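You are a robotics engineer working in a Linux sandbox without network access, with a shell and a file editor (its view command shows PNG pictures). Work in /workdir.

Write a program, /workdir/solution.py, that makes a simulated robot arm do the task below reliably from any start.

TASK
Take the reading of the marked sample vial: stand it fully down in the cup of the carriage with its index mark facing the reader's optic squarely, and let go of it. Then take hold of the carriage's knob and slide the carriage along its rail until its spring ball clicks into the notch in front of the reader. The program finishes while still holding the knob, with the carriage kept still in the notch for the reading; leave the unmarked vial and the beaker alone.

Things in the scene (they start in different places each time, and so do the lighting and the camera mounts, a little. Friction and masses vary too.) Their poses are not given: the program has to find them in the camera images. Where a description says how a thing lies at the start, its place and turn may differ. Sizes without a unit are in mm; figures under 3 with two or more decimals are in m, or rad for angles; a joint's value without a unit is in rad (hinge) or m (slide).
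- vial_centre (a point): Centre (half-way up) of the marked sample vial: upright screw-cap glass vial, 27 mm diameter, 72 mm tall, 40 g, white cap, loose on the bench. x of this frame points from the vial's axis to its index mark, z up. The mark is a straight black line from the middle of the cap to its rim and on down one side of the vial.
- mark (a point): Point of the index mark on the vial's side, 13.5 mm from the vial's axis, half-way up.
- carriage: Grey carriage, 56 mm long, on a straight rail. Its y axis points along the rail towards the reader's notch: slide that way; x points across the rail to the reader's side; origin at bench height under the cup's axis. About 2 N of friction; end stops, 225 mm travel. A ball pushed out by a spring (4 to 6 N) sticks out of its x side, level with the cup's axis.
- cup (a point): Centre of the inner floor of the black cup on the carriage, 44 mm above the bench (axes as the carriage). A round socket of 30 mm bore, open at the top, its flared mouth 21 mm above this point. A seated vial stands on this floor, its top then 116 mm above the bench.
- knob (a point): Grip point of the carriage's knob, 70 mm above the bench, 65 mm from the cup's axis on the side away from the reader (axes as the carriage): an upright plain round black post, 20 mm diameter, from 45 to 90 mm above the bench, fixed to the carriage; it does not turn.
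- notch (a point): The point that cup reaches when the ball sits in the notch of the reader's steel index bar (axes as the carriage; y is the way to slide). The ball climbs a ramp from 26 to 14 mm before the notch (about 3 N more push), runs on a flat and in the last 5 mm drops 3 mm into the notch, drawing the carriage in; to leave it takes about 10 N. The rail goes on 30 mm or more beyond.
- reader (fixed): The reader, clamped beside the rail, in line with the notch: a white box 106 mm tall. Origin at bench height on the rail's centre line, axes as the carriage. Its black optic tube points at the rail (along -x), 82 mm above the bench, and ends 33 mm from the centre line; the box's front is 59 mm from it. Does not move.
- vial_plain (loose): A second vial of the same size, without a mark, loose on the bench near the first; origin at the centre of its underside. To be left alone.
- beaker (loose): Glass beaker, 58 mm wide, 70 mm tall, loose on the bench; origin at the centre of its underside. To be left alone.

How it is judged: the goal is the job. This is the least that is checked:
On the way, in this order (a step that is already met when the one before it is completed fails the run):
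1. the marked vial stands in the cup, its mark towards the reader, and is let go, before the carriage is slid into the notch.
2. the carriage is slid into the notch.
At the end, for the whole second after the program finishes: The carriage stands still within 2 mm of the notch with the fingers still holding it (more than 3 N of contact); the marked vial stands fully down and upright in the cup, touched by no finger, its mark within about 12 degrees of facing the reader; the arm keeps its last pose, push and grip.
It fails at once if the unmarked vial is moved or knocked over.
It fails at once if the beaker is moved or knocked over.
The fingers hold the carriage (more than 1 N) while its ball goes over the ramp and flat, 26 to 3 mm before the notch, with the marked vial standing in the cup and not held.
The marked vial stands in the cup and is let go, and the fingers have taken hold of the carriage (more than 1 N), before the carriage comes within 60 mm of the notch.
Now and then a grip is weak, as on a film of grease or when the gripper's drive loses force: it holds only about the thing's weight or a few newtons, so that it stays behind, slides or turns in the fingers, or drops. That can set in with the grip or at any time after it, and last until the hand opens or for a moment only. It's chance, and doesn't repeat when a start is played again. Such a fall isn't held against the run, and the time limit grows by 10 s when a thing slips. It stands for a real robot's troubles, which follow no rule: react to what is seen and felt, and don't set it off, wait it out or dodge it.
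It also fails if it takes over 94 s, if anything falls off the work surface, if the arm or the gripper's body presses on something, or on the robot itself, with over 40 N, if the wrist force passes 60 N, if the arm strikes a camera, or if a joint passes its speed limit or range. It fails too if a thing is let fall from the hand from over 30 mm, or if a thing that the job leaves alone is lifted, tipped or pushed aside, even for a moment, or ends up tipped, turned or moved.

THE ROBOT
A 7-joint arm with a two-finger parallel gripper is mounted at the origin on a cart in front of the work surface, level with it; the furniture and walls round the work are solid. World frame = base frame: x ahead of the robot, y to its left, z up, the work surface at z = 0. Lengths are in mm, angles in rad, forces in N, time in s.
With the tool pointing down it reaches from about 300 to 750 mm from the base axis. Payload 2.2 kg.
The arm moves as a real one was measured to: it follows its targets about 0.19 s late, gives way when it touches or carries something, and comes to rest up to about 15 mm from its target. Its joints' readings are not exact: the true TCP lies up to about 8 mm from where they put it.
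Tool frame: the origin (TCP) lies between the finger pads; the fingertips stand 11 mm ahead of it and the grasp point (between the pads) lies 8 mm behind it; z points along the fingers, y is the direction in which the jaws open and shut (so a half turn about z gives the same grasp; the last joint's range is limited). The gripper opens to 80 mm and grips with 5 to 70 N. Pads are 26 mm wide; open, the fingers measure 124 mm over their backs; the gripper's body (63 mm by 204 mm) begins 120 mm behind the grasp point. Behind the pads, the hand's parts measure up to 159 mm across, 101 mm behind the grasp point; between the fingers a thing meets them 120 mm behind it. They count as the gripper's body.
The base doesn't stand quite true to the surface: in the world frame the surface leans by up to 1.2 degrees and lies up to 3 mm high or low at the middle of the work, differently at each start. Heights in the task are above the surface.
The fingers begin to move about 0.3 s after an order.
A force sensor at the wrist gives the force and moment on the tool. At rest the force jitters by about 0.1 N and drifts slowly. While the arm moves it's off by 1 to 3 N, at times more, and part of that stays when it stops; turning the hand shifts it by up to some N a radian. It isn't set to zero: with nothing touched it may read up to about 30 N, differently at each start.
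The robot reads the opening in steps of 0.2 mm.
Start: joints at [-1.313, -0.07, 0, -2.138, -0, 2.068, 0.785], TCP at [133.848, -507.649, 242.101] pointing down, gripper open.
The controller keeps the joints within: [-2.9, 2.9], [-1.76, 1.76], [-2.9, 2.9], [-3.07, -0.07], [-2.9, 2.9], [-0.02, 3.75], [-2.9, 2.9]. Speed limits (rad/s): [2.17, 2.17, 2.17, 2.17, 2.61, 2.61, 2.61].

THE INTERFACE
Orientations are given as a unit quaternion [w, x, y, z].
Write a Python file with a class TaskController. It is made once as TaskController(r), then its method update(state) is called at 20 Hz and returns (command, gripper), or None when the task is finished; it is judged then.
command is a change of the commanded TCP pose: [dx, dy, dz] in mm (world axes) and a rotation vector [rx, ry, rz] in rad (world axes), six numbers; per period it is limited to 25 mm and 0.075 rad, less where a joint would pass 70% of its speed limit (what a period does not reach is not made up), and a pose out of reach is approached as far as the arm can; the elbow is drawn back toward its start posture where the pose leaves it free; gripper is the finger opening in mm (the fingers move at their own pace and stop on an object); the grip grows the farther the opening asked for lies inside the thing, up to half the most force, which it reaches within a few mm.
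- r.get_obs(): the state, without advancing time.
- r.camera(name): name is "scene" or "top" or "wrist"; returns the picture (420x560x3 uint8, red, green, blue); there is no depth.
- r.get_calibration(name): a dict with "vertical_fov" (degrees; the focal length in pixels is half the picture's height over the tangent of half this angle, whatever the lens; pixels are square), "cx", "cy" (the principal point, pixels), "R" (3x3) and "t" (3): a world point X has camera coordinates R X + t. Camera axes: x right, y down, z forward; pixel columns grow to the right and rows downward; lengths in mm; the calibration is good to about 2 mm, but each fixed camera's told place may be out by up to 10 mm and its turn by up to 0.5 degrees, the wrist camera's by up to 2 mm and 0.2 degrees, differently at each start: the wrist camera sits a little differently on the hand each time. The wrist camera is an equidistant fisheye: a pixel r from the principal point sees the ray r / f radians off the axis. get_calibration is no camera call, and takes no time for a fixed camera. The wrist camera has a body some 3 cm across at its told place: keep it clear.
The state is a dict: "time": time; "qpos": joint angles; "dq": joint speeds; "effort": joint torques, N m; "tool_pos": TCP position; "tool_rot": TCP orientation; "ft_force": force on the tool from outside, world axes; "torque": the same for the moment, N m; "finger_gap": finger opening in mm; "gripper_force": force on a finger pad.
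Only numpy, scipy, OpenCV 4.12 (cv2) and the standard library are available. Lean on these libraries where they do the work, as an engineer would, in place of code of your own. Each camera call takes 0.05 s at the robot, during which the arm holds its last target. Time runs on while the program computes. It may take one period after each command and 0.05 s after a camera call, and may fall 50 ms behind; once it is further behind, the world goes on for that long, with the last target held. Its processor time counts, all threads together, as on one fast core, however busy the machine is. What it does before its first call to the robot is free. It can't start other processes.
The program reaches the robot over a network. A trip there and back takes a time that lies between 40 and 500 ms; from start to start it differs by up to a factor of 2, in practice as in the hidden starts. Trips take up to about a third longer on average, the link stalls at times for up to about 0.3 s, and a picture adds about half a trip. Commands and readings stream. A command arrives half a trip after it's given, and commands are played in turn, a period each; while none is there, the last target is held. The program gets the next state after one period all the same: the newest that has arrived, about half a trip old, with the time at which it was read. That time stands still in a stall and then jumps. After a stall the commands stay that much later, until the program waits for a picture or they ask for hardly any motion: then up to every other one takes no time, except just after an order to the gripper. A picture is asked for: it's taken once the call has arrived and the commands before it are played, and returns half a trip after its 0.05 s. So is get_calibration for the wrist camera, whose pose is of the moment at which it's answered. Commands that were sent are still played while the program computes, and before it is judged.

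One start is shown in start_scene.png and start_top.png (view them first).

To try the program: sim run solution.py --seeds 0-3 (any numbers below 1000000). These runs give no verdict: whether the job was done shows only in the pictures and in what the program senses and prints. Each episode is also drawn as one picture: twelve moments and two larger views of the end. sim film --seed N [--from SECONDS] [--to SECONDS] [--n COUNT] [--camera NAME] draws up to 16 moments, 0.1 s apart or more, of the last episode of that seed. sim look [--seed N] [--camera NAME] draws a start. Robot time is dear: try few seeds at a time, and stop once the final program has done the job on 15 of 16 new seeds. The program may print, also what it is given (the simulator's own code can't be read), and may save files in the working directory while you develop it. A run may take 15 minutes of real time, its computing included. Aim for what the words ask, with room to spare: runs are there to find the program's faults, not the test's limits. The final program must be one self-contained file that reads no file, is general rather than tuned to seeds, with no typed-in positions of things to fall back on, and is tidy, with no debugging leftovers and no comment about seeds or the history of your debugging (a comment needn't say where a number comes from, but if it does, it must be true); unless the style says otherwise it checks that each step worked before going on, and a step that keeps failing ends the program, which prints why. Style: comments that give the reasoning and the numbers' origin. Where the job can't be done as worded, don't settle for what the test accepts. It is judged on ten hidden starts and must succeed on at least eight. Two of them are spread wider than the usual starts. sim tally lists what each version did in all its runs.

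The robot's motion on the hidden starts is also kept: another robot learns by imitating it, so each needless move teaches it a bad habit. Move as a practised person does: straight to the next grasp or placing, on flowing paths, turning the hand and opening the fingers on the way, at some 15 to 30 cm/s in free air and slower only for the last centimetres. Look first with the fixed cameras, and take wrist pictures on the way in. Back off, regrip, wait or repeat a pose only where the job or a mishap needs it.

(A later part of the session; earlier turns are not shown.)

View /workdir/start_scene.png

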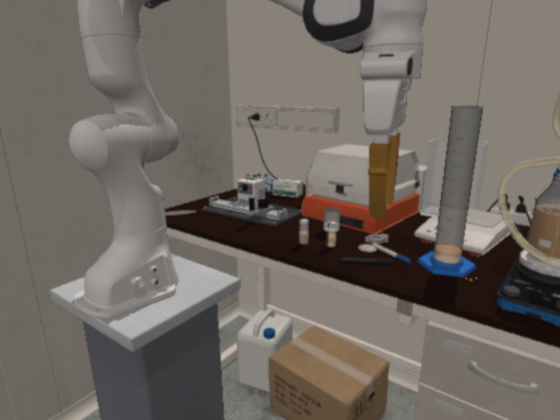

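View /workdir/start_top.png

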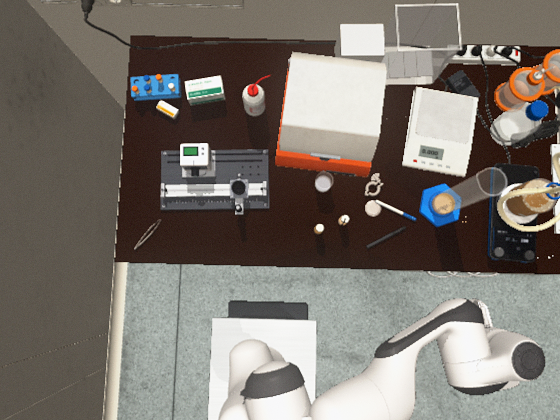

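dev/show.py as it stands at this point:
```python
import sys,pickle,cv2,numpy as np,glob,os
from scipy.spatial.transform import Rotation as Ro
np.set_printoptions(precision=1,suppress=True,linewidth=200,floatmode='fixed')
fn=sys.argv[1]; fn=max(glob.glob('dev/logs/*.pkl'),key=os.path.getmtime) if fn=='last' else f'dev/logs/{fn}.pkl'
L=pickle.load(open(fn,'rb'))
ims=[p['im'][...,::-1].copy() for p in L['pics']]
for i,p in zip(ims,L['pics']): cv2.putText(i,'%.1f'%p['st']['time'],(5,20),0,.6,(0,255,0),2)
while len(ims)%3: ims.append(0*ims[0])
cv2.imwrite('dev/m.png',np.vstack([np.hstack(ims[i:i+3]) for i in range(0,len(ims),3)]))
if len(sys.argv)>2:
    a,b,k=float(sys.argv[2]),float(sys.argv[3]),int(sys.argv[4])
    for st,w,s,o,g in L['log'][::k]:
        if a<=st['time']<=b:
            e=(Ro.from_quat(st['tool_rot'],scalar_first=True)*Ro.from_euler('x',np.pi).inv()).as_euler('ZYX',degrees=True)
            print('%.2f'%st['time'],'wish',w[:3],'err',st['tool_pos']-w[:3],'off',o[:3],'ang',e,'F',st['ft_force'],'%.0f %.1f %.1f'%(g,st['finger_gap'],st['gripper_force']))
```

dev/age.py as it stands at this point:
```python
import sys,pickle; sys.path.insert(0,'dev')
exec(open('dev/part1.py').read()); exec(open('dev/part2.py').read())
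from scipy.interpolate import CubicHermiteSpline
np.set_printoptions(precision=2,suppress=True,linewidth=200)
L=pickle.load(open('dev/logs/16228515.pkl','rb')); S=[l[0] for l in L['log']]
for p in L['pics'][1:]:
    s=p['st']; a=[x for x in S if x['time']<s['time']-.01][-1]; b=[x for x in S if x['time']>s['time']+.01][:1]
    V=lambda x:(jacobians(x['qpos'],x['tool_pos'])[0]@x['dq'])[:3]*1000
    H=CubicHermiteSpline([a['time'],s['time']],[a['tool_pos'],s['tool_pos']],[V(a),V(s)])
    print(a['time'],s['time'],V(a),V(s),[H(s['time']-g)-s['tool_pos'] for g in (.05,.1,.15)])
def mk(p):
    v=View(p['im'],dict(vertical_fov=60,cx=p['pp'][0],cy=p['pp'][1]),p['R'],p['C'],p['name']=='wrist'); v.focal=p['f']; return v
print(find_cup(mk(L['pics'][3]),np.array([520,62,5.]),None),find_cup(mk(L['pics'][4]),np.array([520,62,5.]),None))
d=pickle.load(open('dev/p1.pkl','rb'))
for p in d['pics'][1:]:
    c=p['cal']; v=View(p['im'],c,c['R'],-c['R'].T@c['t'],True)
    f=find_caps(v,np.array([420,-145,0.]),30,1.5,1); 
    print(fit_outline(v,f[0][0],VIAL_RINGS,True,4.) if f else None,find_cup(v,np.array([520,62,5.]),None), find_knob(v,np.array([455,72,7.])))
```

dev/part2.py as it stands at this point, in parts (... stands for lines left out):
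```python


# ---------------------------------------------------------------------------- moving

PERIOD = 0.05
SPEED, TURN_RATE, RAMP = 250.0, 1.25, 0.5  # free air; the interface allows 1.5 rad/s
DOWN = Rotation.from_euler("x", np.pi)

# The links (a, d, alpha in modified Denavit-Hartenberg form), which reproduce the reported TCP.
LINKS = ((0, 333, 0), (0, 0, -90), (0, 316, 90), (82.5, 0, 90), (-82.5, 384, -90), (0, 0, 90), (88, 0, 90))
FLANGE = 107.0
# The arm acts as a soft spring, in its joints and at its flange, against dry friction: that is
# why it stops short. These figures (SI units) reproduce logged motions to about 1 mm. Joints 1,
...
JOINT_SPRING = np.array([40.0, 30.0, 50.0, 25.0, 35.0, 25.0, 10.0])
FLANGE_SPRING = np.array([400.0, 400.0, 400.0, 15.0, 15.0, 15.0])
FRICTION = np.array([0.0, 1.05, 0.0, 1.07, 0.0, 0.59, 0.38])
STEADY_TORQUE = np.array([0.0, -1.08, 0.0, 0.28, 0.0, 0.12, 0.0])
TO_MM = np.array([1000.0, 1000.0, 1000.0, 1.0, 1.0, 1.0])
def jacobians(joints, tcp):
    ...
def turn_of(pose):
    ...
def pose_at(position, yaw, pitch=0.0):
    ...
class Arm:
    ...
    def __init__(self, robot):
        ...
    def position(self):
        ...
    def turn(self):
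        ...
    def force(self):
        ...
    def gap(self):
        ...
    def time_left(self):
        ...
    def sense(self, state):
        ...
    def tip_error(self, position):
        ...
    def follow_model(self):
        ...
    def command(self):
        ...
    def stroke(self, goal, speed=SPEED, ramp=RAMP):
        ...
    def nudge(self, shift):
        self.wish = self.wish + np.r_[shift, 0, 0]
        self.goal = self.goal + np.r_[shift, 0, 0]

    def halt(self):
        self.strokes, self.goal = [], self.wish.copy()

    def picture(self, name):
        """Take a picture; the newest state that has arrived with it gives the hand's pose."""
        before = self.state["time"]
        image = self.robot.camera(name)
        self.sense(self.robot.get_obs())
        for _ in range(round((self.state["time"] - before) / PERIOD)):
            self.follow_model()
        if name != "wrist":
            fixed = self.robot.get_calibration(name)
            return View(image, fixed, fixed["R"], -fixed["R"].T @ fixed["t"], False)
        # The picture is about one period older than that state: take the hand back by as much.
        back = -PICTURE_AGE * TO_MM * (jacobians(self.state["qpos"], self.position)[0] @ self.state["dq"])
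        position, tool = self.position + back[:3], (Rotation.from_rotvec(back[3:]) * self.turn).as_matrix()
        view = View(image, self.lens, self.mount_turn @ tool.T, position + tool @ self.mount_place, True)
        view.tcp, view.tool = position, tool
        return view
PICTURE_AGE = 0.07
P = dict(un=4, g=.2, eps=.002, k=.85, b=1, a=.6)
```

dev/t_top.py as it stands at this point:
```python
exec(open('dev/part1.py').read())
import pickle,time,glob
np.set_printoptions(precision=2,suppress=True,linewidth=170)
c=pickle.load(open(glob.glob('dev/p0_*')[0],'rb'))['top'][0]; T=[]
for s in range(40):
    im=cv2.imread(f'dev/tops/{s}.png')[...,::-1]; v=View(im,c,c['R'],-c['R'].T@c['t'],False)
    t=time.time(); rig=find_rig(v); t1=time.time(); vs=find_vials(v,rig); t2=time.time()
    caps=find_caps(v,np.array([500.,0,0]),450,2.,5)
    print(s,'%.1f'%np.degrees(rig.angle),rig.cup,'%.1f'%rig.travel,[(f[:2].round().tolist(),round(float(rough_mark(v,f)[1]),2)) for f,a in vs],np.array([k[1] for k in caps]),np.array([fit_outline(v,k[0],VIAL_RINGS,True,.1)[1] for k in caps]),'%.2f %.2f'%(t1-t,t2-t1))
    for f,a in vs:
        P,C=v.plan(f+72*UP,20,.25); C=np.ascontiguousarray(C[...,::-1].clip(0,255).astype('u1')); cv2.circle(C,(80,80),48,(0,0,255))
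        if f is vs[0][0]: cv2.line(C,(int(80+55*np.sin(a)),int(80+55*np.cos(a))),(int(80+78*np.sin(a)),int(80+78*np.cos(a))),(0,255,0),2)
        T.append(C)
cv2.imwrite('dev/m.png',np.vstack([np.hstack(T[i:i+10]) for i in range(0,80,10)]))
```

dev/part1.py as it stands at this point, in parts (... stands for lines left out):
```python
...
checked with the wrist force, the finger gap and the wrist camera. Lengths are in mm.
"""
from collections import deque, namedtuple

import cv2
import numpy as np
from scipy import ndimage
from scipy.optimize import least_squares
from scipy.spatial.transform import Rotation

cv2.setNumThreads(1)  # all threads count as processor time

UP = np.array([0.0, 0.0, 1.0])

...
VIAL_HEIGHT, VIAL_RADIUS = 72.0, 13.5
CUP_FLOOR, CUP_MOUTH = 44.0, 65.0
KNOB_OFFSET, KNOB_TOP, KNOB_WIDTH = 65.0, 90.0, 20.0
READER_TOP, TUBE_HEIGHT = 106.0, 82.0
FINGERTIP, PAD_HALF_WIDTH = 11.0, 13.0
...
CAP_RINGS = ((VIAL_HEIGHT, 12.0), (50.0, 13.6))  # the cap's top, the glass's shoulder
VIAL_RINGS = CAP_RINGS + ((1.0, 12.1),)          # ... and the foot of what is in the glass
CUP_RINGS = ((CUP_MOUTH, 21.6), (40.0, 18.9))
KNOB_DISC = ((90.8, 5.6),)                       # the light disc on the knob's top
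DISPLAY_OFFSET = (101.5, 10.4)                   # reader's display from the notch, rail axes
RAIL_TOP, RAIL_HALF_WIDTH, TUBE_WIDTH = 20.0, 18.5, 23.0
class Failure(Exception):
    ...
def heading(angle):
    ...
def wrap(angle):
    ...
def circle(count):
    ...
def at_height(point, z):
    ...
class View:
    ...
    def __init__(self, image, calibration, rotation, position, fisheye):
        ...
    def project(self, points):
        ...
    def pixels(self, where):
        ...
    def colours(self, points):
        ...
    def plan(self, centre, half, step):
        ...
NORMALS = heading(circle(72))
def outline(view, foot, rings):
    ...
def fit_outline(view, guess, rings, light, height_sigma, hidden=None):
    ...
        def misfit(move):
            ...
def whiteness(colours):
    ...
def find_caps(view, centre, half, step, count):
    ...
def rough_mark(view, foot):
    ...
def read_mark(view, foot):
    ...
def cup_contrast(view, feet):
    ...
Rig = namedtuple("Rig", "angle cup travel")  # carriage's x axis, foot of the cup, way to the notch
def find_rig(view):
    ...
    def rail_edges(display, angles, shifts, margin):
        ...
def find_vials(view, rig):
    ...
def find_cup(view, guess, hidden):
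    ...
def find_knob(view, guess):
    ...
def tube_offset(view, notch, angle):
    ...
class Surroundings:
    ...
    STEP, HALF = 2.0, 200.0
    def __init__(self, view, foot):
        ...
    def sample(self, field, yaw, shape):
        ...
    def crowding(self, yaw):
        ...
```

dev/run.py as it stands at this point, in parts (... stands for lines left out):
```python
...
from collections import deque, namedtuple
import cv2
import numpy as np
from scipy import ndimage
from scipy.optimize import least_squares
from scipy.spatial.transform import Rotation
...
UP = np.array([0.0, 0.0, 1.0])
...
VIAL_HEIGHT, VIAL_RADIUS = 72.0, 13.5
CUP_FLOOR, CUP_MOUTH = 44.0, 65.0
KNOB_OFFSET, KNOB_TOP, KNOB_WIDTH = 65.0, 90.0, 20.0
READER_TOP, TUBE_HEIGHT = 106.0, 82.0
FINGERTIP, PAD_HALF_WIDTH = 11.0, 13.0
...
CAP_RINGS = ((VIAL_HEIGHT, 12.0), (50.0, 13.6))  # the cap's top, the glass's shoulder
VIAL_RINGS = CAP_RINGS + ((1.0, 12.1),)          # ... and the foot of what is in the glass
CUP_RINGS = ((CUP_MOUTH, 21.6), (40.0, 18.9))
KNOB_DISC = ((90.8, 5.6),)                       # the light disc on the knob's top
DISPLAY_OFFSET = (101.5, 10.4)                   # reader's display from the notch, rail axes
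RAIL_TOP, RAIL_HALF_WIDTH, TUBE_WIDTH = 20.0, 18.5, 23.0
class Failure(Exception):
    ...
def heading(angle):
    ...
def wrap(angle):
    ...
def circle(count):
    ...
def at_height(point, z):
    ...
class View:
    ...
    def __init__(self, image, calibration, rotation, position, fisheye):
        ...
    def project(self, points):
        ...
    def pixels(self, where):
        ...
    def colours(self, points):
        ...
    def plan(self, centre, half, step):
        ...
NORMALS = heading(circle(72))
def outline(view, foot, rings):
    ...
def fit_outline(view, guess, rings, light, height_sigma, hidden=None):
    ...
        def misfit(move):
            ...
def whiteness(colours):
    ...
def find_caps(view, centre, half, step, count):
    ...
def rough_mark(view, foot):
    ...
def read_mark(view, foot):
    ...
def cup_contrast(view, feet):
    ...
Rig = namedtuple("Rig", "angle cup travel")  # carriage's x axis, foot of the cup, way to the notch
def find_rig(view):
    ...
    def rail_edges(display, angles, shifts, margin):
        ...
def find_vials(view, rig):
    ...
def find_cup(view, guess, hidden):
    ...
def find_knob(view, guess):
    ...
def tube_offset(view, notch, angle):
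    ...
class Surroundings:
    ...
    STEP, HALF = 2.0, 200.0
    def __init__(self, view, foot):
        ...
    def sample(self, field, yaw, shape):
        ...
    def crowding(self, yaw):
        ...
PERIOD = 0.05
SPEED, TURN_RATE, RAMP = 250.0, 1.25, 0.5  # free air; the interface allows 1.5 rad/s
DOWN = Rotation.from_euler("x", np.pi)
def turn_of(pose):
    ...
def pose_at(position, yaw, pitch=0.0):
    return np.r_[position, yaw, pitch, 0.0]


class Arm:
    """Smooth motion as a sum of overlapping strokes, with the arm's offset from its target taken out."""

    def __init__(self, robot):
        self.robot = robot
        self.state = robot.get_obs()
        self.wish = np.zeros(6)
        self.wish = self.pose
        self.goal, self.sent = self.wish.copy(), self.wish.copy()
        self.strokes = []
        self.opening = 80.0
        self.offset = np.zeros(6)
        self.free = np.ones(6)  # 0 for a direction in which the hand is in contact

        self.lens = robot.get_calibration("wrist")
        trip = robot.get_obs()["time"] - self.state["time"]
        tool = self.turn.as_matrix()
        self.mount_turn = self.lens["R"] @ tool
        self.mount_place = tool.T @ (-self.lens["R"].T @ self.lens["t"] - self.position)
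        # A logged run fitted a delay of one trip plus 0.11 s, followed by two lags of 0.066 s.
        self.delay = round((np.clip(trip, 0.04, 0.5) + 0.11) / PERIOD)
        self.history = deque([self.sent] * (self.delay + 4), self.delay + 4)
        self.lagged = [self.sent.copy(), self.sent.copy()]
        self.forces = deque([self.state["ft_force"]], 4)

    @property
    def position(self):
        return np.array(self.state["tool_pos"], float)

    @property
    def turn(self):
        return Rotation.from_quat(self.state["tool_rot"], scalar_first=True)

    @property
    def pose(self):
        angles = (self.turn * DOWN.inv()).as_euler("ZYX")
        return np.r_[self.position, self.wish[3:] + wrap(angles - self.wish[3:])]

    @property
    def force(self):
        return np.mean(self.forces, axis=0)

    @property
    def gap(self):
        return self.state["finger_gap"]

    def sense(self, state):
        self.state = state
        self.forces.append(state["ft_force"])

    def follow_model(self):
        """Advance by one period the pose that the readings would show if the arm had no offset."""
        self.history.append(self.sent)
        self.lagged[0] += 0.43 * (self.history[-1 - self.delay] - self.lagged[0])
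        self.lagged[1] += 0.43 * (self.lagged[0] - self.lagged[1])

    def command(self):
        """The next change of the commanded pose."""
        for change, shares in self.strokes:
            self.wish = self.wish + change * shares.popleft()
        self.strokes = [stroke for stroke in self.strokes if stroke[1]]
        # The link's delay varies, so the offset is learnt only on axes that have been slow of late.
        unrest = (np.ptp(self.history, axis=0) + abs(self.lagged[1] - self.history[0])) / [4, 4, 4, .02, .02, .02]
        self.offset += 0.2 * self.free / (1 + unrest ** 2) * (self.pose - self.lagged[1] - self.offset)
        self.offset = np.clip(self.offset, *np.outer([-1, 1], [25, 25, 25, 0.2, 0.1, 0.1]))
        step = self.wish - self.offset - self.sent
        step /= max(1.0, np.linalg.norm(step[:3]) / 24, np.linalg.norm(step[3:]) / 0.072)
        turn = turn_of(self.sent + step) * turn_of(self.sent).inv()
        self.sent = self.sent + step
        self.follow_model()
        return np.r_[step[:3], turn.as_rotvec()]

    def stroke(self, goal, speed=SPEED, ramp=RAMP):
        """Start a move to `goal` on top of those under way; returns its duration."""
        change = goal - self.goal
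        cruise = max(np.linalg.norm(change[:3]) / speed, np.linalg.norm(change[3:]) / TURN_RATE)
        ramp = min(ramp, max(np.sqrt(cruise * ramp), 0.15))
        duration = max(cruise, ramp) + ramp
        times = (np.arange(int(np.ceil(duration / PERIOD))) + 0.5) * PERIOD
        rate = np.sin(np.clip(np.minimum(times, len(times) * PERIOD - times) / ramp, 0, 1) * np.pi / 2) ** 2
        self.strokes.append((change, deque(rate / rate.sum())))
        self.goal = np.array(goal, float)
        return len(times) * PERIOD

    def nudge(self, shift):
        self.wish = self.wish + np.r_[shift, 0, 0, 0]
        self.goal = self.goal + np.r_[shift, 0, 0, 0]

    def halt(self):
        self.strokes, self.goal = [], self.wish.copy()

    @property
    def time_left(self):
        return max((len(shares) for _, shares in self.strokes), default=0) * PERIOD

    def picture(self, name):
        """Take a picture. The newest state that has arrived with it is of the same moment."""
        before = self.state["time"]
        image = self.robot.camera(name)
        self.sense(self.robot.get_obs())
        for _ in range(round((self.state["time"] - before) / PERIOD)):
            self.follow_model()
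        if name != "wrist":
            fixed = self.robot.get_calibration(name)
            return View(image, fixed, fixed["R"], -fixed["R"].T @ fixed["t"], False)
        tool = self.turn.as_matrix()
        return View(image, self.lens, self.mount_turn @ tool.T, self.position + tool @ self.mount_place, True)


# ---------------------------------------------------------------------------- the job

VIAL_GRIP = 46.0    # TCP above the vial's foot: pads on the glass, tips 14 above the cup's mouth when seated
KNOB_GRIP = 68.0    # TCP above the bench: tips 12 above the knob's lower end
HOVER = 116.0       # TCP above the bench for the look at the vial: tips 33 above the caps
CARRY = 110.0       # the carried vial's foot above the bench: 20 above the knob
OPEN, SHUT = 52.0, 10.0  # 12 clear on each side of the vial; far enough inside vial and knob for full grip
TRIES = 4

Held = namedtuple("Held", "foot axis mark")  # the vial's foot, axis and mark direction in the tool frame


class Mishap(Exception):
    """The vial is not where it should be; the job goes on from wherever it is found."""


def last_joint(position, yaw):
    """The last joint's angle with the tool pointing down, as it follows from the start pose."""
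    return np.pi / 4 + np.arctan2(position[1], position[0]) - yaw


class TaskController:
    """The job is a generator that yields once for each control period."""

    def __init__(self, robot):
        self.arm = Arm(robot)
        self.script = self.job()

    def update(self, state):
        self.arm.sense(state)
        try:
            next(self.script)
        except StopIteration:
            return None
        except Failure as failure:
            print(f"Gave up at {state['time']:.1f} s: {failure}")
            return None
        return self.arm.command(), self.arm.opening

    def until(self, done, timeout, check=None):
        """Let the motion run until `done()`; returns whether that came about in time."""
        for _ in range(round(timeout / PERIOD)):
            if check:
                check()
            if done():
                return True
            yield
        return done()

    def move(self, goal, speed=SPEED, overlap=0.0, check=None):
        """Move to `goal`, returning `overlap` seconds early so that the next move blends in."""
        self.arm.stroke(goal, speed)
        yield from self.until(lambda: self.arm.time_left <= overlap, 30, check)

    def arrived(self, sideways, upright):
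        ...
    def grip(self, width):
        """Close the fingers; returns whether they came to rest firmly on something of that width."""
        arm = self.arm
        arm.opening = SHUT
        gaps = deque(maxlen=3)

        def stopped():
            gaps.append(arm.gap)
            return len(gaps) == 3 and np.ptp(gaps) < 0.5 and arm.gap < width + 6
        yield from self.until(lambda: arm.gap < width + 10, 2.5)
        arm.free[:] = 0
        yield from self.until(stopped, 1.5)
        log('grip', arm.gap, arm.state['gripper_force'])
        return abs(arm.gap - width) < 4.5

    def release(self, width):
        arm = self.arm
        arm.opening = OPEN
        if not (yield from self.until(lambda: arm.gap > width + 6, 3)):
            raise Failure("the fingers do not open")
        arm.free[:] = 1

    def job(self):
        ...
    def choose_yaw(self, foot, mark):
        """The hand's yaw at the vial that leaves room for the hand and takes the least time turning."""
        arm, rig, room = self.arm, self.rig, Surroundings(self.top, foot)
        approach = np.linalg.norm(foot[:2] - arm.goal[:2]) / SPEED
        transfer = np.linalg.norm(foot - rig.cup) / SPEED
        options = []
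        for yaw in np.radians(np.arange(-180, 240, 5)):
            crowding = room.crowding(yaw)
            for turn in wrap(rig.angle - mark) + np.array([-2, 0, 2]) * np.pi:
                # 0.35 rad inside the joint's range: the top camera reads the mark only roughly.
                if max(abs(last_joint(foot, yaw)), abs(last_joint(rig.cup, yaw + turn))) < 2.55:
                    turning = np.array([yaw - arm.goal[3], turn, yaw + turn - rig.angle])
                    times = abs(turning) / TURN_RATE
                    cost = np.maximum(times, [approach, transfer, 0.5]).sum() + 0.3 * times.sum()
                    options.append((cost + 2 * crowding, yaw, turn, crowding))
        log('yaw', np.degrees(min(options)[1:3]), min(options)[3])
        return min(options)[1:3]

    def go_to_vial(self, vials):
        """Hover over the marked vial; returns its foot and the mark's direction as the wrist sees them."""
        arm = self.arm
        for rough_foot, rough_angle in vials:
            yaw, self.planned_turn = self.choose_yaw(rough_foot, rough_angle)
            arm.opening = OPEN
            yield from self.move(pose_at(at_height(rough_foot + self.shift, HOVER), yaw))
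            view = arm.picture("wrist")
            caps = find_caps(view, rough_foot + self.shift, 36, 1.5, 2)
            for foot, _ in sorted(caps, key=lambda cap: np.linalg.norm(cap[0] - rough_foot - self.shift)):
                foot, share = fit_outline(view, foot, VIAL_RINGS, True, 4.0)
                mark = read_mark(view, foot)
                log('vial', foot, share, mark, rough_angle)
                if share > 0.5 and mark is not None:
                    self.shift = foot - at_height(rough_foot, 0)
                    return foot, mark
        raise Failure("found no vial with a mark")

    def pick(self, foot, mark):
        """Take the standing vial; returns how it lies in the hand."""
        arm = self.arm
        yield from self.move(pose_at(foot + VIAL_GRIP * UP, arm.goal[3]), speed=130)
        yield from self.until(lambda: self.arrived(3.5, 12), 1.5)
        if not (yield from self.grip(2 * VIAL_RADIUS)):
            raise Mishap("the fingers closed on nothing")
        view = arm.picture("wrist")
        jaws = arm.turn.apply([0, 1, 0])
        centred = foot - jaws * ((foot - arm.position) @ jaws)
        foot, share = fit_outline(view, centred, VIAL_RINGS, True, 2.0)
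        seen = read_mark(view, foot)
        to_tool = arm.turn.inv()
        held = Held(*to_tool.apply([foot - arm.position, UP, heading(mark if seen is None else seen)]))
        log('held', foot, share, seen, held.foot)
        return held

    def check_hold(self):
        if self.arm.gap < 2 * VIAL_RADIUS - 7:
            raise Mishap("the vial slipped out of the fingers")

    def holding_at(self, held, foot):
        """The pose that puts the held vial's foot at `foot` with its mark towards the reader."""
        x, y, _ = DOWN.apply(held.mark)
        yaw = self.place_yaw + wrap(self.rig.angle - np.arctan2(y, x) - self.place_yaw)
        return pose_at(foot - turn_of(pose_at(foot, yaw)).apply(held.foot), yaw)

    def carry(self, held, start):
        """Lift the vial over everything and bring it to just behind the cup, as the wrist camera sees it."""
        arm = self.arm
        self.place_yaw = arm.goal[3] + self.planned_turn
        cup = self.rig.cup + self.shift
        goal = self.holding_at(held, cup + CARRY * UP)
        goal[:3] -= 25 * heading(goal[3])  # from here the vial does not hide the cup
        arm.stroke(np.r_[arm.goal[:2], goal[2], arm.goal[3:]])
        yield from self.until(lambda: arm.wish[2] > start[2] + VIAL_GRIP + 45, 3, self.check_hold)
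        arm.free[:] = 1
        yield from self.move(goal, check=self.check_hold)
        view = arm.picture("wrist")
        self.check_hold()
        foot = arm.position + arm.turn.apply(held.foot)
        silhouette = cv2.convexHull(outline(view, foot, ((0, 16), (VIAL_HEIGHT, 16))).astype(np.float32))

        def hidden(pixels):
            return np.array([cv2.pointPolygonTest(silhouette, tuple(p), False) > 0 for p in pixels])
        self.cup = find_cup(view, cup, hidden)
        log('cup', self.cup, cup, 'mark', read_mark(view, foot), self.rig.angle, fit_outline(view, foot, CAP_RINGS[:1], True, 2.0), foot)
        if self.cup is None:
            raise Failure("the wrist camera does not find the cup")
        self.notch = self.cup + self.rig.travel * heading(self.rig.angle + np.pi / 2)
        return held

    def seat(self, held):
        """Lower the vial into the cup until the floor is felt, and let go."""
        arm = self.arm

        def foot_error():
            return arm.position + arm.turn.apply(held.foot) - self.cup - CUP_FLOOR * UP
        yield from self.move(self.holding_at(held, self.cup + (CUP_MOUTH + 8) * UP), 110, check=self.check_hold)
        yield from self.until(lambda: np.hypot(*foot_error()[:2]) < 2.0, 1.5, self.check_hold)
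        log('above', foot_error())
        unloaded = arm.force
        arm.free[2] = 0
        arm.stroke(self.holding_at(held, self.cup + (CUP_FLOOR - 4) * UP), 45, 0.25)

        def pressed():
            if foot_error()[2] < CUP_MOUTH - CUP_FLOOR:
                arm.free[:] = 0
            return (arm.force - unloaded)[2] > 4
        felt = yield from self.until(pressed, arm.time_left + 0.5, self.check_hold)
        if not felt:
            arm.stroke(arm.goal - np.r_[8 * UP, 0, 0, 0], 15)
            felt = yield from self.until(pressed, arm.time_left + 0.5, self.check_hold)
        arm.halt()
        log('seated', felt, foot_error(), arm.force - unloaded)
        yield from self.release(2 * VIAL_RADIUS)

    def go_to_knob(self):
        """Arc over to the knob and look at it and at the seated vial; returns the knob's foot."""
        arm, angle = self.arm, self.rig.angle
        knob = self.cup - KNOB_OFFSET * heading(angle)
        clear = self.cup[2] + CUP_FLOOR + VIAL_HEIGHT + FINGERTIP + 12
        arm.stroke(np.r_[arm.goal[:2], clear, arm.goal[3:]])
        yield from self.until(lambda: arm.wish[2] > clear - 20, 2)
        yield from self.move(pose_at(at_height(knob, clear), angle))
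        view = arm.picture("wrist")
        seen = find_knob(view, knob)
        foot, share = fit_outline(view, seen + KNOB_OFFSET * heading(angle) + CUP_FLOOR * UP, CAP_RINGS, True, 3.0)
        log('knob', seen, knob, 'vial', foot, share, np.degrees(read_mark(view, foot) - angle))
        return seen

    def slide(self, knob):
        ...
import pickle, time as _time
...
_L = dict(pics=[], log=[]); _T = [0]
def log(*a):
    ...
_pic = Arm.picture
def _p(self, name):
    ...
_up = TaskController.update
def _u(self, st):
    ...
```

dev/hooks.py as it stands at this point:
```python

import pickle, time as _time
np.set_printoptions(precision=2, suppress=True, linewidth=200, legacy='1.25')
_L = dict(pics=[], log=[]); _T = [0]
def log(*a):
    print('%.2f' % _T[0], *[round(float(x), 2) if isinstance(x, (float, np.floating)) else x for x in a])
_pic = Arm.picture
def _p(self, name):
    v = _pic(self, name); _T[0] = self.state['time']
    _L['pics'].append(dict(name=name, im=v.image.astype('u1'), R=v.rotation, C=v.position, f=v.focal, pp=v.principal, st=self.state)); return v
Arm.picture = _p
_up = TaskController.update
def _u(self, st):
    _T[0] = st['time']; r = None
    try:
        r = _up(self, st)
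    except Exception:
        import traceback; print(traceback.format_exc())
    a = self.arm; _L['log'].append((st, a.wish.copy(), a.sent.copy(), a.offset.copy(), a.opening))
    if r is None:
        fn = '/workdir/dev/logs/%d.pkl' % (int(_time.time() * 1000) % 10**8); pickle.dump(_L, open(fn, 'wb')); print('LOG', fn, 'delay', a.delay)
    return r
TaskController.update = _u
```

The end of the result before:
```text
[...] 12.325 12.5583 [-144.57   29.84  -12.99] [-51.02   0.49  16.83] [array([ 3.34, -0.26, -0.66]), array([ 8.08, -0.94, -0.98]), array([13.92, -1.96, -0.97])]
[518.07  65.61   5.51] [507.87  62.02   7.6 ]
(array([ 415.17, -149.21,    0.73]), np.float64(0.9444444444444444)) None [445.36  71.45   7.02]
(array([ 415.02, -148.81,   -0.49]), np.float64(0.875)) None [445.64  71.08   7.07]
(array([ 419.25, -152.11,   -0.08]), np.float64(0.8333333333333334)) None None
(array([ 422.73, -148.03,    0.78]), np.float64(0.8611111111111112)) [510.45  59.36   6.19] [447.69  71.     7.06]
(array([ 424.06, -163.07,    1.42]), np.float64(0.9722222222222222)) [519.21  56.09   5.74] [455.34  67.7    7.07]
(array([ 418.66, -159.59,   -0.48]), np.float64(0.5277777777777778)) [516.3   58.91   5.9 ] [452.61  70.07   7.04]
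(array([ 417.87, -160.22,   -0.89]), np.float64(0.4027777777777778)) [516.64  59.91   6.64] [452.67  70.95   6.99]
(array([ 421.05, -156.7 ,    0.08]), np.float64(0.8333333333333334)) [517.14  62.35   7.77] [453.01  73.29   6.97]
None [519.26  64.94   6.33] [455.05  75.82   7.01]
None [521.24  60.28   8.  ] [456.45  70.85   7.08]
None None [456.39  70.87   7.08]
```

```bash
cd /workdir; python3 - <<'E'
s=open('dev/part2.py').read()
s=s[:s.index('    def picture(self')]
s=s.replace("P['un']","3.0").replace("P['g']","0.15").replace("P['eps']","0.0015").replace("P['k']","0.85").replace("P['b'] * ","").replace("P['a']","0.6")
s+='''    def picture(self, name):
        before = self.state
        image = self.robot.camera(name)
        self.sense(self.robot.get_obs())
        for _ in range(round((self.state["time"] - before["time"]) / PERIOD)):
            self.follow_model()
        if name != "wrist":
            fixed = self.robot.get_calibration(name)
            return View(image, fixed, fixed["R"], -fixed["R"].T @ fixed["t"], False)
        # The picture is older than the state that comes with it; the joints are taken back to then.
        span = max(self.state["time"] - before["time"], PICTURE_AGE)
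        joints = CubicHermiteSpline([-span, 0], [before["qpos"], self.state["qpos"]], [before["dq"], self.state["dq"]])
        back = TO_MM * (jacobians(self.state["qpos"], self.position)[0] @ (joints(-PICTURE_AGE) - joints(0)))
        tcp, tool = self.position + back[:3], (Rotation.from_rotvec(back[3:]) * self.turn).as_matrix()
        view = View(image, self.lens, self.mount_turn @ tool.T, tcp + tool @ self.mount_place, True)
        view.tcp, view.tool = tcp, tool
        return view
'''
s=s.replace('DOWN = Rot','PICTURE_AGE = 0.1  # found by comparing pictures taken while moving and at rest\nDOWN = Rot')
open('dev/part2.py','w').write(s)
s=open('dev/part1.py').read()
s=s.replace("from scipy.optimize","from scipy.interpolate import CubicHermiteSpline\nfrom scipy.optimize")
open('dev/part1.py','w').write(s)
E
cat > dev/part3.py <<'E'


# ---------------------------------------------------------------------------- the job

VIAL_GRIP = 46.0    # TCP above the vial's foot: pads on the glass, tips 14 above the cup's mouth when seated
KNOB_GRIP = 68.0    # TCP above the bench: tips 12 above the knob's lower end
HOVER = 116.0       # TCP above the bench for the look at the vial: tips 33 above the caps
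CARRY = 110.0       # the carried vial's foot above the bench: 20 above the knob
OPEN, SHUT = 52.0, 10.0  # 12 clear on each side of the vial; far enough inside vial and knob for full grip
TRIES = 4

Held = namedtuple("Held", "foot axis mark")  # the vial's foot, axis and mark direction in the tool frame


class Mishap(Exception):
    """The vial is not where it should be; the job goes on from wherever it is found."""


def last_joint(position, yaw):
    """The last joint's angle with the tool pointing down, as it follows from the start pose."""
    return np.pi / 4 + np.arctan2(position[1], position[0]) - yaw


class TaskController:
    """The job is a generator that yields once for each control period."""

    def __init__(self, robot):
        self.arm = Arm(robot)
        self.script = self.job()

    def update(self, state):
        self.arm.sense(state)
        try:
            next(self.script)
        except StopIteration:
            return None
        except Failure as failure:
            print(f"Gave up at {state['time']:.1f} s: {failure}")
            return None
        return self.arm.command(), self.arm.opening

    def until(self, done, timeout, check=None):
        """Let the motion run until `done()`; returns whether that came about in time."""
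        for _ in range(round(timeout / PERIOD)):
            if check:
                check()
            if done():
                return True
            yield
        return done()

    def wait(self, seconds, check=None):
        yield from self.until(lambda: False, seconds, check)

    def move(self, goal, speed=SPEED, overlap=0.0, check=None):
        """Move to `goal`, returning `overlap` seconds early so that the next move blends in."""
        self.arm.stroke(goal, speed)
        yield from self.until(lambda: self.arm.time_left <= overlap, 30, check)

    def look(self, settle=0.15):
        """A wrist picture, once the lagging arm is slow enough for its pose to be well known."""
        yield from self.wait(settle)
        return self.arm.picture("wrist")

    def arrived(self, sideways, upright):
        error = self.arm.tip_error(self.arm.goal[:3])
        return np.hypot(*error[:2]) < sideways and abs(error[2]) < upright

    def grip(self, width):
        """Close the fingers; returns whether they came to rest firmly on something of that width."""
        arm = self.arm
        arm.opening = SHUT
        gaps = deque(maxlen=3)

        def stopped():
            gaps.append(arm.gap)
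            return len(gaps) == 3 and np.ptp(gaps) < 1.0 and arm.gap < width + 6
        yield from self.until(lambda: arm.gap < width + 20, 2.5)
        arm.free[:] = 0
        self.unloaded = arm.force
        yield from self.until(stopped, 1.5)
        log('grip', arm.gap, arm.state['gripper_force'], arm.tip_error(arm.goal[:3]))
        return abs(arm.gap - width) < 5

    def release(self, width):
        arm = self.arm
        arm.opening = OPEN
        if not (yield from self.until(lambda: arm.gap > width + 4, 3)):
            raise Failure("the fingers do not open")
        arm.tip = np.zeros(3)

    def job(self):
        self.top = self.arm.picture("top")
        self.rig = find_rig(self.top)
        self.shift = np.zeros(3)  # from the top camera's frame to the one the joints report
        vials = find_vials(self.top, self.rig)
        log('rig', np.degrees(self.rig.angle), self.rig.cup, self.rig.travel, vials[0])
        foot, mark = yield from self.go_to_vial(vials)
        held = yield from self.pick(foot, mark)
        held = yield from self.carry(held, foot)
        yield from self.seat(held)
        knob = yield from self.go_to_knob()
        yield from self.slide(knob)

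    def choose_yaw(self, foot, mark):
        """The hand's yaw at the vial that leaves room for the hand and takes the least time turning."""
        arm, rig, room = self.arm, self.rig, Surroundings(self.top, foot)
        approach = np.linalg.norm(foot[:2] - arm.goal[:2]) / SPEED
        transfer = np.linalg.norm(foot - rig.cup) / SPEED
        options = []
        for yaw in np.radians(np.arange(-180, 240, 5)):
            crowding = room.crowding(yaw)
            for turn in wrap(rig.angle - mark) + np.array([-2, 0, 2]) * np.pi:
                # 0.35 rad inside the joint's range: the top camera reads the mark only roughly.
                if max(abs(last_joint(foot, yaw)), abs(last_joint(rig.cup, yaw + turn))) < 2.55:
                    turning = np.array([yaw - arm.goal[3], turn, yaw + turn - rig.angle])
                    times = abs(turning) / TURN_RATE
                    cost = np.maximum(times, [approach, transfer, 0.5]).sum() + 0.3 * times.sum()
                    options.append((cost + 2 * crowding, yaw, turn, crowding))
        log('yaw', np.degrees(min(options)[1:3]), min(options)[3])
        return min(options)[1:3]

    def go_to_vial(self, vials):
        """Hover over the marked vial; returns its foot and the mark's direction as the wrist sees them."""
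        arm = self.arm
        for rough_foot, rough_angle in vials:
            yaw, self.planned_turn = self.choose_yaw(rough_foot, rough_angle)
            arm.opening = OPEN
            yield from self.move(pose_at(at_height(rough_foot + self.shift, HOVER), yaw))
            view = yield from self.look(0.05)
            caps = find_caps(view, rough_foot + self.shift, 36, 1.5, 2)
            for foot, _ in sorted(caps, key=lambda cap: np.linalg.norm(cap[0] - rough_foot - self.shift)):
                foot, share = fit_outline(view, foot, VIAL_RINGS, True, 4.0)
                mark = read_mark(view, foot)
                log('vial', foot, share, mark, wrap(rough_angle))
                if share > 0.5 and mark is not None:
                    self.shift = foot - at_height(rough_foot, 0)
                    return foot, mark
        raise Failure("found no vial with a mark")

    def pick(self, foot, mark):
        """Take the standing vial; returns how it lies in the hand."""
        arm = self.arm
        yield from self.move(pose_at(foot + VIAL_GRIP * UP, arm.goal[3]), speed=130)
        yield from self.until(lambda: self.arrived(4.0, 25), 1.5)
        if not (yield from self.grip(2 * VIAL_RADIUS)):
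            raise Mishap("the fingers closed on nothing")
        view = arm.picture("wrist")
        jaws = view.tool[:, 1]
        centred = foot - jaws * ((foot - view.tcp) @ jaws)
        foot, share = fit_outline(view, centred, VIAL_RINGS, True, 2.0)
        seen = read_mark(view, foot)
        held = Held(*np.array([foot - view.tcp, UP, heading(mark if seen is None else seen)]) @ view.tool)
        log('held', foot, share, seen, held.foot)
        arm.tip = held.foot
        return held

    def check_hold(self):
        if self.arm.gap < 2 * VIAL_RADIUS - 8:
            raise Mishap("the vial slipped out of the fingers")

    def holding_at(self, held, foot):
        """The pose that puts the held vial's foot at `foot` with its mark towards the reader."""
        x, y, _ = DOWN.apply(held.mark)
        yaw = self.place_yaw + wrap(self.rig.angle - np.arctan2(y, x) - self.place_yaw)
        return pose_at(foot - turn_of(pose_at(foot, yaw)).apply(held.foot), yaw)

    def carry(self, held, start):
        """Lift the vial over everything and bring it to just behind the cup, as the wrist camera sees it."""
        arm = self.arm
        self.place_yaw = arm.goal[3] + self.planned_turn
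        cup = self.rig.cup + self.shift
        goal = self.holding_at(held, cup + CARRY * UP)
        goal[:3] -= 15 * heading(goal[3])  # from here the vial hides little of the cup
        arm.stroke(np.r_[arm.goal[:2], goal[2], arm.goal[3:]])
        yield from self.until(lambda: arm.wish[2] > start[2] + VIAL_GRIP + 45, 3, self.check_hold)
        arm.free[:] = 1
        yield from self.move(goal, check=self.check_hold)
        view = yield from self.look(0.2)
        self.check_hold()
        foot = view.tcp + view.tool @ held.foot
        silhouette = cv2.convexHull(outline(view, foot, ((0, 16), (VIAL_HEIGHT, 16))).astype(np.float32))

        def hidden(pixels):
            return np.array([cv2.pointPolygonTest(silhouette, tuple(p), False) > 0 for p in pixels])
        self.cup = find_cup(view, cup, hidden)
        log('cup', self.cup, cup, 'mark', read_mark(view, foot), self.rig.angle, fit_outline(view, foot, CAP_RINGS[:1], True, 2.0), foot)
        if self.cup is None:
            raise Failure("the wrist camera does not find the cup")
        self.notch = self.cup + self.rig.travel * heading(self.rig.angle + np.pi / 2)
        return held

    def seat(self, held):
        """Lower the vial into the cup until the floor is felt, and let go."""
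        arm = self.arm

        def foot_error():
            return arm.position + arm.turn.apply(held.foot) - self.cup - CUP_FLOOR * UP
        # Sideways first, so that the joints all turn the way of the descent when the vial enters.
        above = self.holding_at(held, self.cup + (CUP_MOUTH + 12) * UP)
        arm.stroke(np.r_[above[:2], arm.goal[2], above[3:]], 100, 0.25)
        arm.stroke(above, 80, 0.4)
        yield from self.until(lambda: arm.time_left < 0.35, 3, self.check_hold)
        arm.stroke(self.holding_at(held, self.cup + (CUP_FLOOR - 8) * UP), 30, 0.3)
        yield from self.until(lambda: foot_error()[2] < CUP_MOUTH - CUP_FLOOR + 5, 3, self.check_hold)
        unloaded = arm.force
        arm.free[:] = 0
        for n in range(round(arm.time_left / PERIOD) + 12):
            log('in', foot_error(), arm.force - unloaded)
            yield
        arm.stroke(arm.goal + np.r_[8 * UP, 0, 0], 40)
        yield from self.release(2 * VIAL_RADIUS)

    def go_to_knob(self):
        """Arc over to the knob and look at it and at the seated vial; returns the knob's foot."""
        arm, angle = self.arm, self.rig.angle
        knob = self.cup - KNOB_OFFSET * heading(angle)
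        clear = self.cup[2] + CUP_FLOOR + VIAL_HEIGHT + FINGERTIP + 8
        arm.stroke(np.r_[arm.goal[:2], clear, arm.goal[3:]], ramp=0.35)
        yield from self.until(lambda: arm.wish[2] > clear - 25, 2)
        arm.free[:] = 1
        yield from self.move(pose_at(at_height(knob, clear), angle))
        view = yield from self.look()
        seen = find_knob(view, knob)
        foot, share = fit_outline(view, seen + KNOB_OFFSET * heading(angle) + CUP_FLOOR * UP, CAP_RINGS, True, 3.0)
        log('knob', seen, knob, 'vial', foot, share, np.degrees(read_mark(view, foot) - angle))
        return seen

    def slide(self, knob):
        arm, angle = self.arm, self.rig.angle
        x, y = heading(angle), heading(angle + np.pi / 2)
        yield from self.move(pose_at(knob + KNOB_GRIP * UP, angle), speed=130)
        yield from self.until(lambda: self.arrived(4.0, 25), 1.5)
        yield from self.grip(KNOB_WIDTH)
        way = (self.notch - arm.goal[:3]) @ y
        log('way', way)
        arm.stroke(arm.goal + np.r_[(way - 30) * y, 0, 0], 150)
        second = False
        n = 0
        while n < 20:
            if not second and arm.time_left < 0.4:
                second = True
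                arm.stroke(arm.goal + np.r_[42 * y, 0, 0], 35, 0.3)
            n += arm.time_left == 0
            load = arm.force - self.unloaded
            log('s', (arm.position - self.notch) @ y, (arm.wish[:3] - self.notch) @ y, np.array([load @ x, load @ y, load[2]]), np.array([(arm.position - arm.wish[:3]) @ x, (arm.position - arm.wish[:3])[2]]), arm.gap, arm.state['gripper_force'])
            yield
        view = arm.picture("wrist")
        here = at_height(arm.position + KNOB_OFFSET * x, knob[2])
        foot, share = fit_outline(view, here + CUP_FLOOR * UP, CAP_RINGS, True, 3.0)
        log('end', (foot - here) @ y, share, tube_offset(view, here, angle), (here - self.notch) @ y, np.degrees(read_mark(view, foot) - angle))
E
sed -i 's/a.sent.copy(), a.offset.copy()/np.r_[a.sent[0], (a.sent[1] * DOWN.inv()).as_euler("ZYX")], a.trim.copy()/; s/st=self.state)); return v/st=self.state, tcp=getattr(v, "tcp", None), tool=getattr(v, "tool", None))); return v/' dev/hooks.py
cat > dev/build.sh <<'E'
cat dev/part1.py dev/part2.py dev/part3.py dev/hooks.py > dev/run.py
E
sh dev/build.sh;  sim run dev/run.py --seeds 1; python3 dev/show.py last
```

View /workdir/dev/m.png

```text
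seed 1: ran (20.67 s, 0.12 s of it while the program computed)
  peaks (forces smoothed over 0.04 s; joint_speed as a share of its limit): {'wrist_N': 6.2, 'joint_speed': 0.4}
  printed:
    0.23 rig 10.2 [538.22 121.41   0.  ] 138.97 (array([473.2 , -96.99,   0.  ]), 4.014257279586958)
    0.23 yaw [-110.   140.2] 0.0
    3.28 vial [ 482.63 -115.75    3.93] 0.92 -2.39 -2.27
    5.23 grip 24.33 35.0 [ 1.74 -1.2  -0.45]
    5.42 held [ 486.46 -115.72    1.13] 0.79 -2.41 [-1.9  -1.81 48.34]
    8.85 cup [546.11 100.52   1.62] [547.64 102.66   3.93] mark 0.18 0.18 (array([535.03,  93.87, 112.79]), 0.7777777777777778) [536.02  95.07 113.88]
    10.10 in [ 0.12  0.63 24.94] [0. 0. 0.]
    10.15 in [ 0.24  0.54 23.8 ] [-0.05 -0.11  0.34]
    10.20 in [ 0.31  0.46 22.59] [-0.17 -0.13  0.42]
    10.25 in [ 0.34  0.4  21.33] [-0.28 -0.16  0.58]
    10.30 in [ 0.33  0.34 19.99] [-0.04 -0.29  0.4 ]
    10.35 in [ 0.31  0.29 18.59] [-0.04 -0.43  0.26]
    10.40 in [ 0.28  0.25 17.15] [-0.03 -0.4   0.05]
    10.45 in [ 0.25  0.22 15.68] [-0.3  -0.2   0.26]
    10.50 in [ 0.22  0.19 14.19] [-0.23 -0.11  0.16]
    10.55 in [ 0.16  0.17 12.7 ] [-0.34 -0.24  0.11]
    10.60 in [ 0.1   0.16 11.21] [-0.12 -0.23 -0.2 ]
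    10.65 in [0.06 0.17 9.72] [-0.25 -0.22 -0.29]
    10.70 in [0.03 0.2  8.25] [-0.3  -0.13 -0.04]
    10.75 in [-0.01  0.23  6.79] [-0.54 -0.04 -0.09]
    10.80 in [-0.03  0.25  5.33] [-0.76  0.2  -0.01]
    10.85 in [-0.06  0.28  3.88] [-0.86  0.5   0.03]
    10.90 in [-0.1   0.3   2.43] [-0.85  0.55  0.3 ]
    10.95 in [-0.14  0.32  0.98] [-0.61  0.54  0.51]
    11.00 in [-0.18  0.34 -0.47] [-0.51  0.2   0.44]
    11.05 in [ 0.16  0.48 -1.61] [-0.75  0.33  1.18]
    11.10 in [ 0.65  0.87 -2.15] [-0.92  0.32  1.79]
    11.15 in [ 1.04  1.16 -2.48] [-0.9   0.65  2.37]
    11.20 in [ 1.29  1.36 -2.71] [-0.76  0.63  2.33]
    11.25 in [ 1.44  1.47 -2.87] [-0.73  0.69  2.39]
    11.30 in [ 1.52  1.53 -2.95] [-0.86  0.73  2.53]
    11.35 in [ 1.54  1.54 -2.97] [-0.88  0.73  2.48]
    11.40 in [ 1.54  1.53 -2.99] [-0.93  0.73  2.46]
    11.45 in [ 1.54  1.53 -3.  ] [-0.9   0.7   2.51]
    11.50 in [ 1.55  1.52 -3.01] [-0.93  0.71  2.52]
    11.55 in [ 1.56  1.53 -3.02] [-0.95  0.73  2.58]
    11.60 in [ 1.56  1.52 -3.04] [-1.    0.8   2.62]
    11.65 in [ 1.56  1.51 -3.05] [-1.01  0.82  2.68]
    13.74 knob [482.53  91.84   1.58] [482.14  89.01   1.62] vial [546.31 104.29  40.23] 0.51 1.69
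    15.69 grip 15.74 35.0 [2.87 0.75 1.62]
    15.69 way 136.25
    15.69 s -136.02 -136.25 [ 0.19 -0.35  0.04] [2.96 1.62] 15.74 35.0
    15.74 s -136.02 -136.21 [0.17 0.1  0.1 ] [2.96 1.63] 15.74 35.0
    15.79 s -136.02 -135.82 [0.21 0.07 0.15] [2.96 1.63] 15.74 35.0
    15.84 s -136.02 -134.78 [0.17 0.05 0.18] [2.96 1.62] 15.74 35.0
    15.89 s -136.02 -132.85 [0.15 0.03 0.16] [2.96 1.62] 15.74 35.0
    15.94 s -136.02 -129.86 [ 0.15 -0.01  0.19] [2.96 1.62] 15.74 35.0
    15.99 s -135.99 -125.77 [ 0.16 -0.19  0.18] [2.96 1.62] 15.74 35.0
    16.04 s -135.95 -120.62 [ 0.15 -0.6   0.18] [2.96 1.63] 15.74 35.0
    16.09 s -135.86 -114.57 [ 0.05 -1.31  0.13] [2.96 1.62] 15.74 35.0
    16.14 s -135.46 -107.87 [-0.03 -1.96  0.1 ] [2.95 1.62] 15.74 35.0
    16.19 s -134.34 -100.83 [ 0.06 -2.51  0.02] [2.94 1.62] 15.74 35.0
    16.24 s -132.22 -93.75 [ 0.59 -2.44 -0.2 ] [2.9  1.62] 15.74 35.0
    16.29 s -128.94 -86.67 [ 1.64 -2.48 -0.58] [2.85 1.63] 15.74 35.0
    16.34 s -124.46 -79.58 [ 2.58 -2.56 -1.52] [2.85 1.7 ] 15.74 34.99
    16.39 s -118.78 -72.5 [ 3.11 -2.81 -2.  ] [2.95 1.71] 15.74 35.0
    16.44 s -112.09 -65.42 [ 2.47 -2.84 -1.83] [3.05 1.7 ] 15.74 35.0
    16.49 s -104.71 -58.38 [ 1.46 -2.79 -1.13] [3.13 1.71] 15.74 35.0
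    16.54 s -96.94 -51.68 [ 0.42 -2.85 -0.79] [3.18 1.73] 15.74 35.0
    16.59 s -89.06 -45.63 [ 0.18 -2.55 -0.79] [3.23 1.74] 15.74 35.0
    16.64 s -81.24 -40.46 [ 0.6  -2.58 -0.54] [3.27 1.76] 15.74 35.0
    16.69 s -73.59 -36.11 [ 1.24 -2.49 -0.33] [3.31 1.77] 15.74 35.0
    16.74 s -66.18 -32.5 [ 1.53 -2.2  -0.19] [3.36 1.8 ] 15.74 35.0
    16.79 s -59.15 -29.51 [ 1.4  -1.82 -0.38] [3.4  1.81] 15.74 35.0
    16.84 s -52.61 -27.04 [ 1.42 -1.53 -0.73] [3.44 1.83] 15.74 35.01
    16.89 s -46.72 -25.0 [ 1.62 -1.83 -0.76] [3.47 1.84] 15.74 35.01
    16.94 s -41.59 -23.28 [ 1.81 -1.77 -0.26] [3.5  1.85] 15.74 35.01
    16.99 s -37.27 -21.6 [ 1.3  -1.64  0.42] [3.53 1.86] 15.74 35.01
    17.04 s -33.74 -19.92 [ 1.01 -1.58  0.46] [3.56 1.87] 15.74 35.01
    17.09 s -30.93 -18.24 [ 0.79 -1.52  0.11] [3.58 1.87] 15.74 35.01
    17.14 s -28.72 -16.56 [ 0.91 -1.5  -0.16] [3.59 1.88] 15.74 35.01
    17.19 s -26.95 -14.88 [ 0.89 -1.32 -0.34] [3.6  1.89] 15.74 35.01
    17.24 s -25.42 -13.2 [ 0.88 -1.5  -0.44] [3.62 1.9 ] 15.74 35.01
    17.29 s -24.02 -11.52 [ 0.94 -1.81 -0.4 ] [3.62 1.9 ] 15.74 35.01
    17.34 s -22.63 -9.84 [ 0.85 -2.25 -0.49] [3.63 1.91] 15.74 35.01
    17.39 s -21.18 -8.16 [ 0.81 -2.44 -0.57] [3.64 1.91] 15.74 35.01
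    17.44 s -19.65 -6.48 [ 0.74 -2.4  -0.52] [3.64 1.91] 15.74 35.01
    17.49 s -18.03 -4.8 [ 0.92 -2.36 -0.24] [3.65 1.92] 15.74 35.01
    17.54 s -16.77 -3.12 [ 1.15 -2.89  0.08] [3.64 1.92] 15.74 35.01
    17.59 s -16.22 -1.44 [ 1.25 -3.74  0.09] [3.64 1.93] 15.74 35.01
    17.64 s -15.91 0.24 [ 1.12 -4.7   0.15] [3.65 1.93] 15.74 35.01
    17.69 s -15.51 1.92 [ 1.05 -5.    0.13] [3.65 1.94] 15.74 35.01
    17.74 s -14.85 3.6 [ 1.04 -5.08  0.14] [3.65 1.94] 15.74 35.01
    17.79 s -13.88 5.28 [ 1.18 -5.28  0.13] [3.65 1.94] 15.74 35.01
    17.84 s -12.65 6.96 [ 1.24 -5.45  0.2 ] [3.66 1.95] 15.74 35.01
    17.89 s -11.25 8.61 [ 1.48 -5.73  0.37] [3.66 1.96] 15.74 35.01
    17.94 s -9.73 10.05 [ 1.66 -5.62  0.38] [3.67 1.96] 15.74 35.01
    17.99 s -7.84 11.1 [ 1.54 -5.11  0.23] [3.69 1.96] 15.74 35.01
    18.04 s -5.27 11.73 [ 1.45 -4.26 -0.12] [3.69 1.97] 15.74 35.01
    18.09 s -2.4 11.97 [ 1.53 -3.82 -0.17] [3.71 1.98] 15.74 35.01
    18.14 s 0.43 12.0 [ 1.7  -3.41 -0.18] [3.73 1.98] 15.74 35.01
    18.19 s 3.22 12.0 [ 1.85 -2.52 -0.04] [3.75 1.99] 15.74 35.01
    18.24 s 5.93 12.0 [ 2.14 -4.74  0.69] [3.75 2.  ] 15.9 35.0
    18.29 s 5.53 12.0 [ 1.92 -4.92  0.75] [3.81 2.01] 15.74 35.01
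    18.34 s 5.54 12.0 [ 1.6  -6.01  0.92] [3.81 2.01] 15.74 35.01
    18.39 s 5.53 12.0 [ 0.99 -3.71  0.3 ] [3.8  2.01] 15.74 35.01
    18.44 s 5.53 12.0 [ 1.   -3.83  0.47] [3.81 2.01] 15.74 35.01
    18.49 s 5.53 12.0 [ 0.92 -3.78  0.48] [3.8 2. ] 15.74 35.01
    18.54 s 5.53 12.0 [ 0.85 -3.72  0.64] [3.81 2.  ] 15.74 35.01
    18.59 s 5.53 12.0 [ 0.8  -3.71  0.65] [3.81 2.  ] 15.74 35.01
    18.64 s 5.52 12.0 [ 0.82 -3.76  0.7 ] [3.81 2.  ] 15.74 35.01
    18.69 s 5.52 12.0 [ 0.84 -3.79  0.69] [3.81 2.  ] 15.74 35.01
    18.74 s 5.53 12.0 [ 0.82 -3.79  0.75] [3.81 2.  ] 15.74 35.01
    18.79 s 5.52 12.0 [ 0.76 -3.75  0.73] [3.81 2.01] 15.74 35.01
    18.84 s 5.52 12.0 [ 0.69 -3.68  0.74] [3.81 2.  ] 15.74 35.01
    18.89 s 5.52 12.0 [ 0.69 -3.7   0.74] [3.81 2.  ] 15.74 35.01
    18.94 s 5.52 12.0 [ 0.69 -3.71  0.79] [3.81 2.  ] 15.74 35.01
    18.99 s 5.52 12.0 [ 0.7  -3.72  0.8 ] [3.81 2.01] 15.74 35.01
    19.04 s 5.52 12.0 [ 0.68 -3.73  0.77] [3.82 2.01] 15.74 35.01
    19.09 s 5.51 12.0 [ 0.67 -3.71  0.76] [3.82 2.01] 15.74 35.01
    19.33 end 3.32 0.75 4.38 5.51 3.23
    LOG /workdir/dev/logs/16698327.pkl delay 3
seed 1 drawn, picture: /workdir/pics/film_4_1.png
1 run
```

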